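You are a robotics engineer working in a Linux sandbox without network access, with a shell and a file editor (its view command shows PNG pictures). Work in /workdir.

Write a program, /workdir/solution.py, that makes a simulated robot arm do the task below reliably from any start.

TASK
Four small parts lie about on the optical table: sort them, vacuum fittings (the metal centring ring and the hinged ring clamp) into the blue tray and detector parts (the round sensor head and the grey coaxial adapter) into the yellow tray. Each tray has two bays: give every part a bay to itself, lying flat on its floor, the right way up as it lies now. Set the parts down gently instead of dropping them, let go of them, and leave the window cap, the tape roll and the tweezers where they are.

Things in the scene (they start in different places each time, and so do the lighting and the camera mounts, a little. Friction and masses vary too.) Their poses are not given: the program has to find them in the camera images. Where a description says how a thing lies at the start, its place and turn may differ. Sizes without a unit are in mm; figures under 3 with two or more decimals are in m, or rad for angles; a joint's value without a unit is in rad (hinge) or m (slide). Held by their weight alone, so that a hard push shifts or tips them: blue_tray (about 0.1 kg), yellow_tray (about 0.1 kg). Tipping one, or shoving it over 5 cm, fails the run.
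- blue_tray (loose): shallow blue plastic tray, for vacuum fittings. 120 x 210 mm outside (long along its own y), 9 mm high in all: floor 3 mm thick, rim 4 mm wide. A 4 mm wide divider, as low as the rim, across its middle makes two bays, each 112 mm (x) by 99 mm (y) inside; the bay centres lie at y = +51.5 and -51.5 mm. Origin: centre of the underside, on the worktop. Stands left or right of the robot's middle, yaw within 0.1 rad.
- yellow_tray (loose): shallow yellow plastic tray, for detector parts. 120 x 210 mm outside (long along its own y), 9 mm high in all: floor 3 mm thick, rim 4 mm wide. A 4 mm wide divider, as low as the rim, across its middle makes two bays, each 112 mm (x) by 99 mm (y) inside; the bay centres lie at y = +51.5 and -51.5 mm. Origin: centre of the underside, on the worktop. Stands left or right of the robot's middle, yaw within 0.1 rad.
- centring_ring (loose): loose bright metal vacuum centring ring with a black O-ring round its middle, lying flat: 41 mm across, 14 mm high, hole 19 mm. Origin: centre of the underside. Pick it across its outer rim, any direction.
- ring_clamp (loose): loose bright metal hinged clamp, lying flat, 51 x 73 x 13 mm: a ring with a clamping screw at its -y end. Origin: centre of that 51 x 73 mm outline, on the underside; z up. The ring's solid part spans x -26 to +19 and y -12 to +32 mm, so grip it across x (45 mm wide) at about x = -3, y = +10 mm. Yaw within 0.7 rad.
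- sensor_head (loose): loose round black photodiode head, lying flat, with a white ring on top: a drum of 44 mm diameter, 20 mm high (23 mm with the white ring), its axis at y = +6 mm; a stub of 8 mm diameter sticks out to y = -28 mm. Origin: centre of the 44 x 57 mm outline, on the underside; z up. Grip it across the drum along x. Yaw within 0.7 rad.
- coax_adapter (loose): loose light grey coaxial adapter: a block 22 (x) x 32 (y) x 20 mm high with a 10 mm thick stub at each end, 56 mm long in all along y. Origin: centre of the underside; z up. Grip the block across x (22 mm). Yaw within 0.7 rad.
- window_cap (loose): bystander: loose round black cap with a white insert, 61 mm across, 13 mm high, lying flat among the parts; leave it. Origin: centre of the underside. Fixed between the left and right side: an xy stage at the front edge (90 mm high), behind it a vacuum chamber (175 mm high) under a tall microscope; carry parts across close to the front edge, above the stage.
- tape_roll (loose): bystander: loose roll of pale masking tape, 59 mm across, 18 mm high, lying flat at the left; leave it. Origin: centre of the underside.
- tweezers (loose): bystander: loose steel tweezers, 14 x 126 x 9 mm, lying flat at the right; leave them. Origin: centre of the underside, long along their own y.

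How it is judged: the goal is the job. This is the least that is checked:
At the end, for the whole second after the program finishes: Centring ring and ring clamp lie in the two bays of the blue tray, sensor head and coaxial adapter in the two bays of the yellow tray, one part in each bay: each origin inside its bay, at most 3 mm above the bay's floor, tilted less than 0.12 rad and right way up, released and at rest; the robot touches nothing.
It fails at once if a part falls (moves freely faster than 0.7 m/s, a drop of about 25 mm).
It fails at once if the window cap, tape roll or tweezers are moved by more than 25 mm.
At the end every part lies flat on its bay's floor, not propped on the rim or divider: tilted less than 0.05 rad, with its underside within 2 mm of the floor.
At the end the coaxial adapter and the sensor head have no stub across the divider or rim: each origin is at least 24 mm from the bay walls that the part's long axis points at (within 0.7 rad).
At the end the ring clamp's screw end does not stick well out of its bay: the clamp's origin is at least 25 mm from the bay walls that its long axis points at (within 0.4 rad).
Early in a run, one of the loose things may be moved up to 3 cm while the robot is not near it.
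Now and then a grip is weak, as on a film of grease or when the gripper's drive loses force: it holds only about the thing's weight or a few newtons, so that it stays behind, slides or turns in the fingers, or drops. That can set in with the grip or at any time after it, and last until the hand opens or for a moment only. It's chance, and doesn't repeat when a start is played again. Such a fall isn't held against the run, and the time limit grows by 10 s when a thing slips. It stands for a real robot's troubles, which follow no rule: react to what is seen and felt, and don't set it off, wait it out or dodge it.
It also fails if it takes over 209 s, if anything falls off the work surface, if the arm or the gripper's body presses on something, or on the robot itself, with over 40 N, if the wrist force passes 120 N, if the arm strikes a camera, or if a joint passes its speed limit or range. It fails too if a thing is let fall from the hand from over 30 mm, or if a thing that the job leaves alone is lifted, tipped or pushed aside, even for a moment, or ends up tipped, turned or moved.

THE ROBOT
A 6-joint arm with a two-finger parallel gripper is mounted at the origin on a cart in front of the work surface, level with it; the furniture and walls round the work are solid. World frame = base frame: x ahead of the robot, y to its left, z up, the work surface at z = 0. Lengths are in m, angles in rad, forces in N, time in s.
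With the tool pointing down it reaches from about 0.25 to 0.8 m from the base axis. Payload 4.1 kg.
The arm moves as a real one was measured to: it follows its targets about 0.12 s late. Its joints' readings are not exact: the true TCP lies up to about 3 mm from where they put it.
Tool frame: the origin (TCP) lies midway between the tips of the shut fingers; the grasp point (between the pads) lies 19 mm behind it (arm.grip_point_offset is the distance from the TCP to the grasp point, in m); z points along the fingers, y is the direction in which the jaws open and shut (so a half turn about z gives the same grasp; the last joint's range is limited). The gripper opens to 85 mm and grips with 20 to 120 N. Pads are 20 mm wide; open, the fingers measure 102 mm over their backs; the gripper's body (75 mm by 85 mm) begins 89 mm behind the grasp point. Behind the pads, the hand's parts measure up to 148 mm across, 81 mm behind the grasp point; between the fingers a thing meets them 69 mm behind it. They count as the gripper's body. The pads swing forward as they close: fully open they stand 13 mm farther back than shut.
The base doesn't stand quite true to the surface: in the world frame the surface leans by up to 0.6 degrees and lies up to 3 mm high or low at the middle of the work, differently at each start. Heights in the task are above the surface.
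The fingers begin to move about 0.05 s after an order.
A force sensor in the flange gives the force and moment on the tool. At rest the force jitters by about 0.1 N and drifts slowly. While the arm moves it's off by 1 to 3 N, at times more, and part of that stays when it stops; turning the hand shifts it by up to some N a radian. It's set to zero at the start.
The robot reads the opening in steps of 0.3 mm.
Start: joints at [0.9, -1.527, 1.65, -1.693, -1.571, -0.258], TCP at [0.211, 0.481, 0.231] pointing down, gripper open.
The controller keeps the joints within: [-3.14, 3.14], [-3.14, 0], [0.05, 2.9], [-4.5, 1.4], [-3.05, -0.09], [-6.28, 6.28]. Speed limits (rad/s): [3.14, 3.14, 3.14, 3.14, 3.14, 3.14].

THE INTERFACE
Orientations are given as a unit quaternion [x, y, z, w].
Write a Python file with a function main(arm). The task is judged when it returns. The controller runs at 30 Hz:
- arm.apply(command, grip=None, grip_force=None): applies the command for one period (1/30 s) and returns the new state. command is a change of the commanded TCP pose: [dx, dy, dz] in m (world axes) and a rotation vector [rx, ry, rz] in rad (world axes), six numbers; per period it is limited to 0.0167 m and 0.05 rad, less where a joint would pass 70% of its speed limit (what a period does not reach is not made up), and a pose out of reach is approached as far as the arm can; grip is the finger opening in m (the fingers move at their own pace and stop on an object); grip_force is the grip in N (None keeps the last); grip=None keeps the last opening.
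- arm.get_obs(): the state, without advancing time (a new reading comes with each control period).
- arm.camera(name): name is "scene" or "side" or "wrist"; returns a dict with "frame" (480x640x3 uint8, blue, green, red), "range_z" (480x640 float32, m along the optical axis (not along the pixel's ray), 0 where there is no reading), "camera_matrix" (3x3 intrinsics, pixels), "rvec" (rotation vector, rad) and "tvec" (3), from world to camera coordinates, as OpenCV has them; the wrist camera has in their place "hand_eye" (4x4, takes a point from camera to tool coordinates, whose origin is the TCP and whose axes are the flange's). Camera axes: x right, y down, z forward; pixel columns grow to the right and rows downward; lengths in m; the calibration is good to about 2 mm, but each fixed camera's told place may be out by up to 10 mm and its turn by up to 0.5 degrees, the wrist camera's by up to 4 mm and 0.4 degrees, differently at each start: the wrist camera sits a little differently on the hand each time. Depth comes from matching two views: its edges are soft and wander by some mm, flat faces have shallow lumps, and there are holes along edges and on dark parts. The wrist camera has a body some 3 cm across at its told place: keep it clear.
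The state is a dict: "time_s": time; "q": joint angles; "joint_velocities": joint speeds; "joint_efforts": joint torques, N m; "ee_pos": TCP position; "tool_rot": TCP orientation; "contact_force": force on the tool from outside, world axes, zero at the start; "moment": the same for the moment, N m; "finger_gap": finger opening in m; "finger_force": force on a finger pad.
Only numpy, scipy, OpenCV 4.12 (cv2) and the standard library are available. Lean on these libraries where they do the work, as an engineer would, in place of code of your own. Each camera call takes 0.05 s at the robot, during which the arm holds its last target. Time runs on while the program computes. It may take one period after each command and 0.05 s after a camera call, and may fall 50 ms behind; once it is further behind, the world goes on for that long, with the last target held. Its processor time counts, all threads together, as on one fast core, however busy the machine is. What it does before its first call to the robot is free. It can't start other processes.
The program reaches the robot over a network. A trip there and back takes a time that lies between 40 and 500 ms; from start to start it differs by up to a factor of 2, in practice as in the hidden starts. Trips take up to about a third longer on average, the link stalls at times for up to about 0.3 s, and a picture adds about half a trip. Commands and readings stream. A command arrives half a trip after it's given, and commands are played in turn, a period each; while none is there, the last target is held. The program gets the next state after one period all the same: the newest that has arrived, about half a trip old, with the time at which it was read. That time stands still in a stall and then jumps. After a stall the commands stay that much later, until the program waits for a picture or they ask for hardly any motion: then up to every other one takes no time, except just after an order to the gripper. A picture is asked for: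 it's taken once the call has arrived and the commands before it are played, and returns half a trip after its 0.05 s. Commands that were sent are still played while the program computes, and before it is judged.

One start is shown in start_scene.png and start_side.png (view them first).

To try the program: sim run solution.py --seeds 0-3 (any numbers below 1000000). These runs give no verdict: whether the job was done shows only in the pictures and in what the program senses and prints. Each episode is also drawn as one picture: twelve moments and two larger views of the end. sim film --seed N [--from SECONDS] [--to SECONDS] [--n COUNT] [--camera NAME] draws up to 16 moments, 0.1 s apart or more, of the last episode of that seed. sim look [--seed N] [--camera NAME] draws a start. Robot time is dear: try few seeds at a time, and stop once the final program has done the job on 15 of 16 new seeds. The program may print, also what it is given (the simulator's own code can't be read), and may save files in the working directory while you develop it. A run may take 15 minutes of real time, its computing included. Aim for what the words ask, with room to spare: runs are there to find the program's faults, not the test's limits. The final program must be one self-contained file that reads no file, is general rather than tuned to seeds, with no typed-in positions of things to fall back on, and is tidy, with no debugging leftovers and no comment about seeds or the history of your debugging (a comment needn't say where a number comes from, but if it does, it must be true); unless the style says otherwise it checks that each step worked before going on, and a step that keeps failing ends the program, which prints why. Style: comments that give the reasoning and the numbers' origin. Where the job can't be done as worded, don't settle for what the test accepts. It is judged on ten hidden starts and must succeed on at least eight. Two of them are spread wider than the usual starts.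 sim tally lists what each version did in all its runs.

View /workdir/start_scene.png

View /workdir/start_side.png

```bash
cd /workdir; ls -la; sim --help; sim run --help; sim look --help; sim film --help; nproc; python3 -V
```

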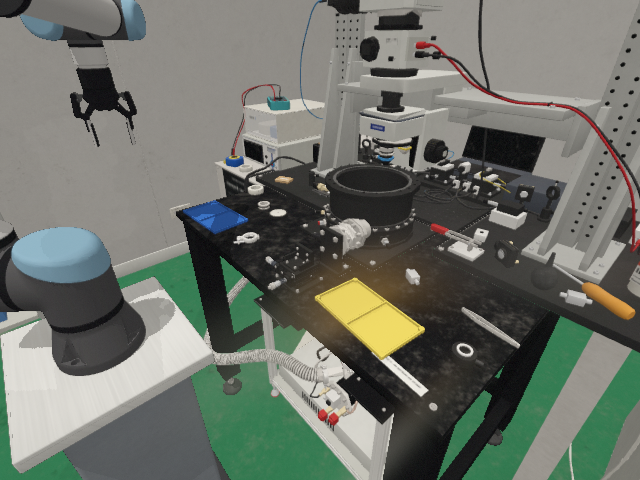

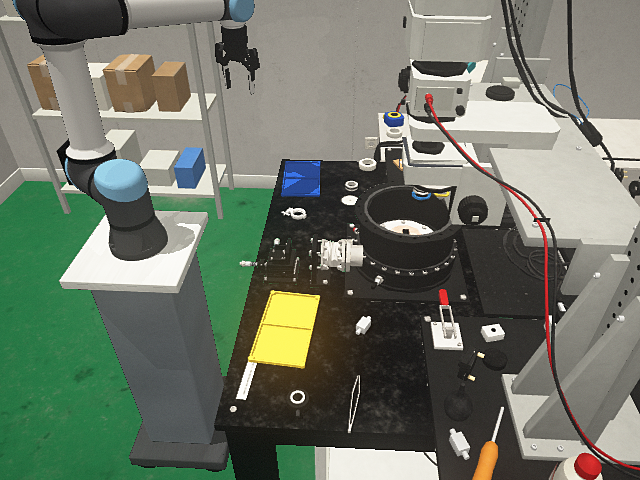

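```text
total 956
drwxr-xr-x  3 agent agent   4096 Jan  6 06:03 .
drwxr-xr-x 23 root  root    4096 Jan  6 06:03 ..
drwxr-xr-x  2 agent agent   4096 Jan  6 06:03 pics
-rw-r--r--  1 agent agent 443632 Jan  1  1970 start_scene.png
-rw-r--r--  1 agent agent 519706 Jan  1  1970 start_side.png
usage: sim [-h] {run,look,film,tally} ...

positional arguments:
  {run,look,film,tally}

options:
  -h, --help            show this help message and exit
usage: sim run [-h] [--seeds SEEDS] [--film] program

positional arguments:
  program

options:
  -h, --help     show this help message and exit
  --seeds SEEDS
  --film
usage: sim look [-h] [--seed SEED] [--camera CAMERA]

options:
  -h, --help       show this help message and exit
  --seed SEED
  --camera CAMERA
usage: sim film [-h] [--seed SEED] [--from START] [--to STOP] [--n N]
                [--camera CAMERA]

options:
  -h, --help       show this help message and exit
  --seed SEED
  --from START
  --to STOP
  --n N
  --camera CAMERA
4
Python 3.13.15
```

```bash
cd /workdir; for s in 1 2 3; do sim look --seed $s; done; sim look --seed 1 --camera wrist; ls pics; sim tally
```

```text
picture: /workdir/pics/look_1.png
picture: /workdir/pics/look_2.png
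picture: /workdir/pics/look_3.png
picture: /workdir/pics/look_4.png
look_1.png
look_2.png
look_3.png
look_4.png
no runs yet
```

View /workdir/pics/look_1.png

View /workdir/pics/look_2.png

View /workdir/pics/look_3.png

View /workdir/pics/look_4.png

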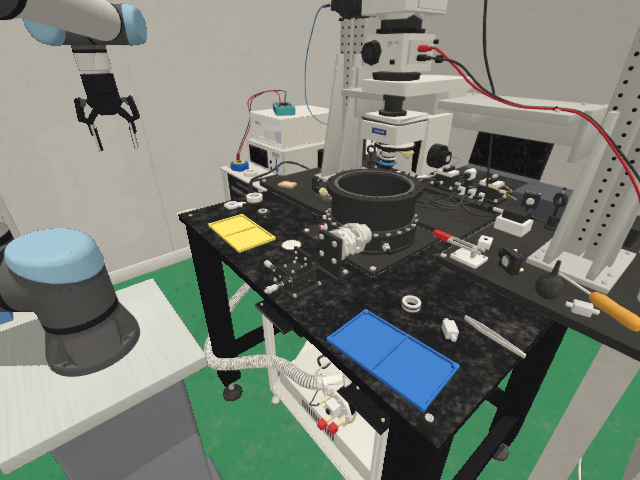

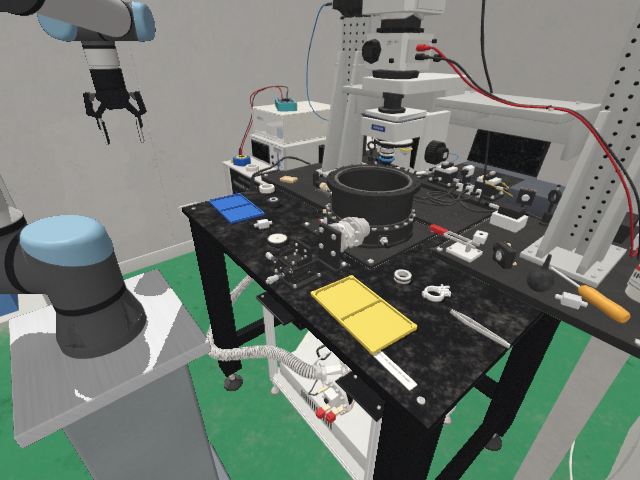

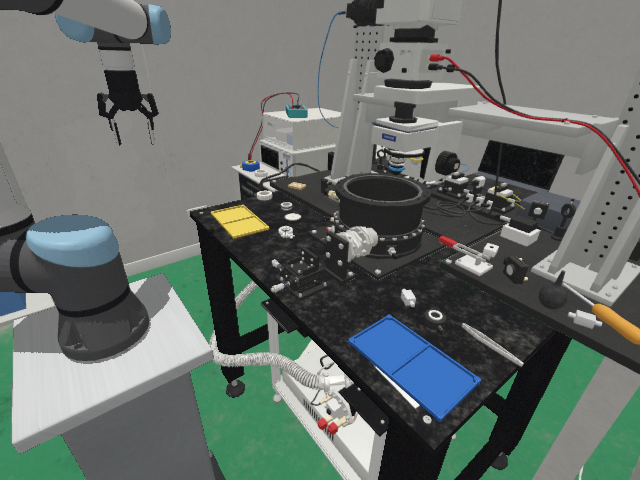

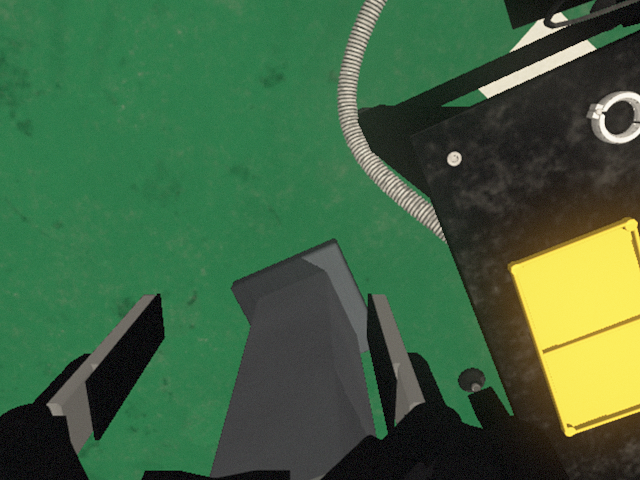

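```bash
cd /workdir; mkdir -p dev data; cat > dev/p0.py <<'E'
import numpy as np, pickle, time
def main(arm):
    o=arm.get_obs(); print(o); print([a for a in dir(arm) if not a.startswith('_')], arm.grip_point_offset)
    d={'obs':o}
    for n in ('scene','side','wrist'):
        d[n]=arm.camera(n); print(n,{k:v for k,v in d[n].items() if k not in('frame','range_z')}, arm.get_obs()['time_s'])
    for i in range(10): print(arm.apply([0]*6)['time_s'])
    pickle.dump(d,open('/workdir/data/p0.pkl','wb'))
E
time sim run dev/p0.py --seeds 1; ls data pics
```

```text
seed 1: ran (2.68 s)
  peaks (forces smoothed over 0.04 s; joint_speed as a share of its limit): {'wrist_N': 0.03, 'joint_speed': 0.0}
  printed:
    {'time_s': 0.0, 'q': array([ 0.899904, -1.527096,  1.649604, -1.6932  , -1.5708  , -0.258096]), 'joint_velocities': array([-0.000158  ,  0.00050686, -0.00179283,  0.00015474,  0.00174403,
            0.00138887]), 'joint_efforts': array([ -0.19060609, -24.85242106, -22.94339248,  -2.57670262,
             0.04366818,   0.05481362]), 'ee_pos': array([0.21060836, 0.4808889 , 0.23115472]), 'tool_rot': array([ 8.37010254e-01,  5.47187200e-01, -4.89211810e-05,  1.81964609e-05]), 'contact_force': array([0., 0., 0.]), 'moment': array([0.01185361, 0.00790195, 0.00446657]), 'finger_force': 0.0, 'finger_gap': 0.085412}
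    ['MotionError', 'apply', 'camera', 'get_obs', 'grip_point_offset'] 0.0188
    scene {'camera_matrix': array([[341.9485894 ,   0.        , 319.4308532 ],
           [  0.        , 341.9485894 , 239.61012852],
           [  0.        ,   0.        ,   1.        ]]), 'rvec': array([ 1.979612  , -0.71847351,  0.40879951]), 'tvec': array([-0.42988014,  0.20116829,  0.65368468])} 0.2083
    side {'camera_matrix': array([[498.19131702,   0.        , 329.40928158],
           [  0.        , 498.19131702, 237.52092572],
           [  0.        ,   0.        ,   1.        ]]), 'rvec': array([ 2.26278104,  0.04502402, -0.04747878]), 'tvec': array([-0.52383867, -0.0163214 ,  1.38498092])} 0.55
    wrist {'camera_matrix': array([[458.01492238,   0.        , 315.10351359],
           [  0.        , 458.01492238, 233.94650653],
           [  0.        ,   0.        ,   1.        ]]), 'hand_eye': array([[ 3.84409389e-04, -9.60358025e-01, -2.78769288e-01,
             8.54483324e-02],
           [ 9.99999862e-01,  4.68908424e-04, -2.36434336e-04,
             1.86005800e-02],
           [ 3.57778879e-04, -2.78769159e-01,  9.60358073e-01,
            -1.87894371e-01],
           [ 0.00000000e+00,  0.00000000e+00,  0.00000000e+00,
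             1.00000000e+00]])} 0.85
    0.8833
    0.9083
    0.9583
    0.9917
    1.0167
    1.05
    1.0917
    1.125
    1.1583
    1.1833
seed 1 drawn, picture: /workdir/pics/film_1_1.png
1 run
data:
p0.pkl

pics:
film_1_1.png
look_1.png
look_2.png
look_3.png
look_4.png

real	0m22.933s
user	0m0.065s
sys	0m0.013s
```

```bash
cd /workdir; cat > dev/map.py <<'E'
import numpy as np, pickle, cv2
d=pickle.load(open('data/p0.pkl','rb'))
def cloud(c):
    K=c['camera_matrix'];z=c['range_z'];v,u=np.mgrid[:480,:640]
    P=np.stack([(u-K[0,2])/K[0,0]*z,(v-K[1,2])/K[1,1]*z,z],-1)
    R=cv2.Rodrigues(c['rvec'])[0];print(-R.T@c['tvec'])
    return ((P-c['tvec'])@R)[z>0],c['frame'][z>0]
ims=[]
P,C=map(np.concatenate,zip(*[cloud(d[n]) for n in('scene','side')]))
m=(P[:,2]>-0.03)&(P[:,2]<0.9);P=P[m];C=C[m];o=np.argsort(P[:,2]);P=P[o];C=C[o]
s=700
r=((1.1-P[:,0])*s).astype(int);c=((0.7-P[:,1])*s).astype(int)
m=(r>=0)&(r<700)&(c>=0)&(c<980)
a=np.full((700,980,3),90,np.uint8);b=a.copy()
col=cv2.applyColorMap(np.clip(P[:,2]/0.5*255,0,255).astype(np.uint8)[:,None],cv2.COLORMAP_TURBO)[:,0]
for dr in(0,1):
  for dc in (0,1):
    a[np.minimum(r[m]+dr,699),np.minimum(c[m]+dc,979)]=C[m];b[np.minimum(r[m]+dr,699),np.minimum(c[m]+dc,979)]=col[m]
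for im in(a,b):
  for x in np.arange(.2,1.1,.1): cv2.line(im,(0,int((1.1-x)*s)),(980,int((1.1-x)*s)),(255,255,255)); cv2.putText(im,'%.1f'%x,(0,int((1.1-x)*s)),0,.5,(0,0,255))
  for y in np.arange(-.6,.7,.1): cv2.line(im,(int((.7-y)*s),0),(int((.7-y)*s),700),(255,255,255)); cv2.putText(im,'%.1f'%y,(int((.7-y)*s),690),0,.5,(0,0,255))
cv2.imwrite('pics/map.png',np.vstack([a,b]))
for z0 in np.arange(0.02,0.9,0.05):
    row=[]
    for y0 in np.arange(-.6,.6,.1):
        m=(P[:,2]>z0)&(P[:,2]<z0+.05)&(P[:,1]>y0)&(P[:,1]<y0+.1)&(P[:,0]>.33)
        row.append('%.2f'%np.sort(P[m,0])[4] if m.sum()>8 else ' -- ')
    print('%.2f'%z0,*row)
E
python3 dev/map.py
```

View /workdir/pics/map.png

```text
[ 0.03395154 -0.64131681  0.49002993]
[ 0.59216752 -1.0490761   0.86117504]
0.02 0.76 0.76 0.76 0.76 0.33 0.35 0.39 0.61 0.53 0.70 0.70 0.69
0.07 0.78 0.78 1.00 1.02 0.42 0.42 0.60 0.61 0.88 0.90 0.92 0.79
0.12 0.91 0.91 0.97 1.01 0.60 0.59 0.60 0.71 0.72 0.91 0.93 0.81
0.17 0.90 0.91 0.95 0.97 0.80 0.72 0.72 1.25 0.92 0.92  --  0.83
0.22 0.88 0.90 0.94  --  0.73 0.70 0.70 0.88 0.93 0.93 0.96 0.83
0.27 0.88 0.88 0.92 1.04 0.69 0.68 0.71 1.96 0.94 0.94 0.93 2.25
0.32 0.96 0.86 0.85 0.85 0.69 0.68 0.71 0.85 0.85 0.95 0.96 1.08
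0.37  --  0.86 0.85 0.78 0.69 0.69 0.71 0.83 0.86 0.95 0.97 1.03
0.42  --  0.99  --  0.73 0.67 0.67 0.68 0.84 0.94 0.71 0.98 1.15
0.47  --  0.99  --   --  0.68 0.67 0.71 0.92 0.95 0.96 1.00 2.23
0.52  --   --   --   --  0.67 0.67 0.69 0.72 0.97 0.99 1.00 1.11
0.57  --   --   --   --  0.67 0.67 0.69 0.71 1.00 0.97 1.16 1.05
0.62  --   --   --   --  0.68 2.25 2.24 2.25 2.25 2.25 2.24 2.23
0.67  --   --   --   --   --  2.26 2.25 2.25 2.25 2.24 2.24 2.23
0.72  --   --   --   --   --   --   --   --   --   --   --   -- 
0.77  --   --   --   --   --   --   --   --   --   --   --   -- 
0.82  --   --   --   --   --   --   --   --   --   --   --   -- 
0.87  --   --   --   --   --   --   --   --   --   --   --   --
```

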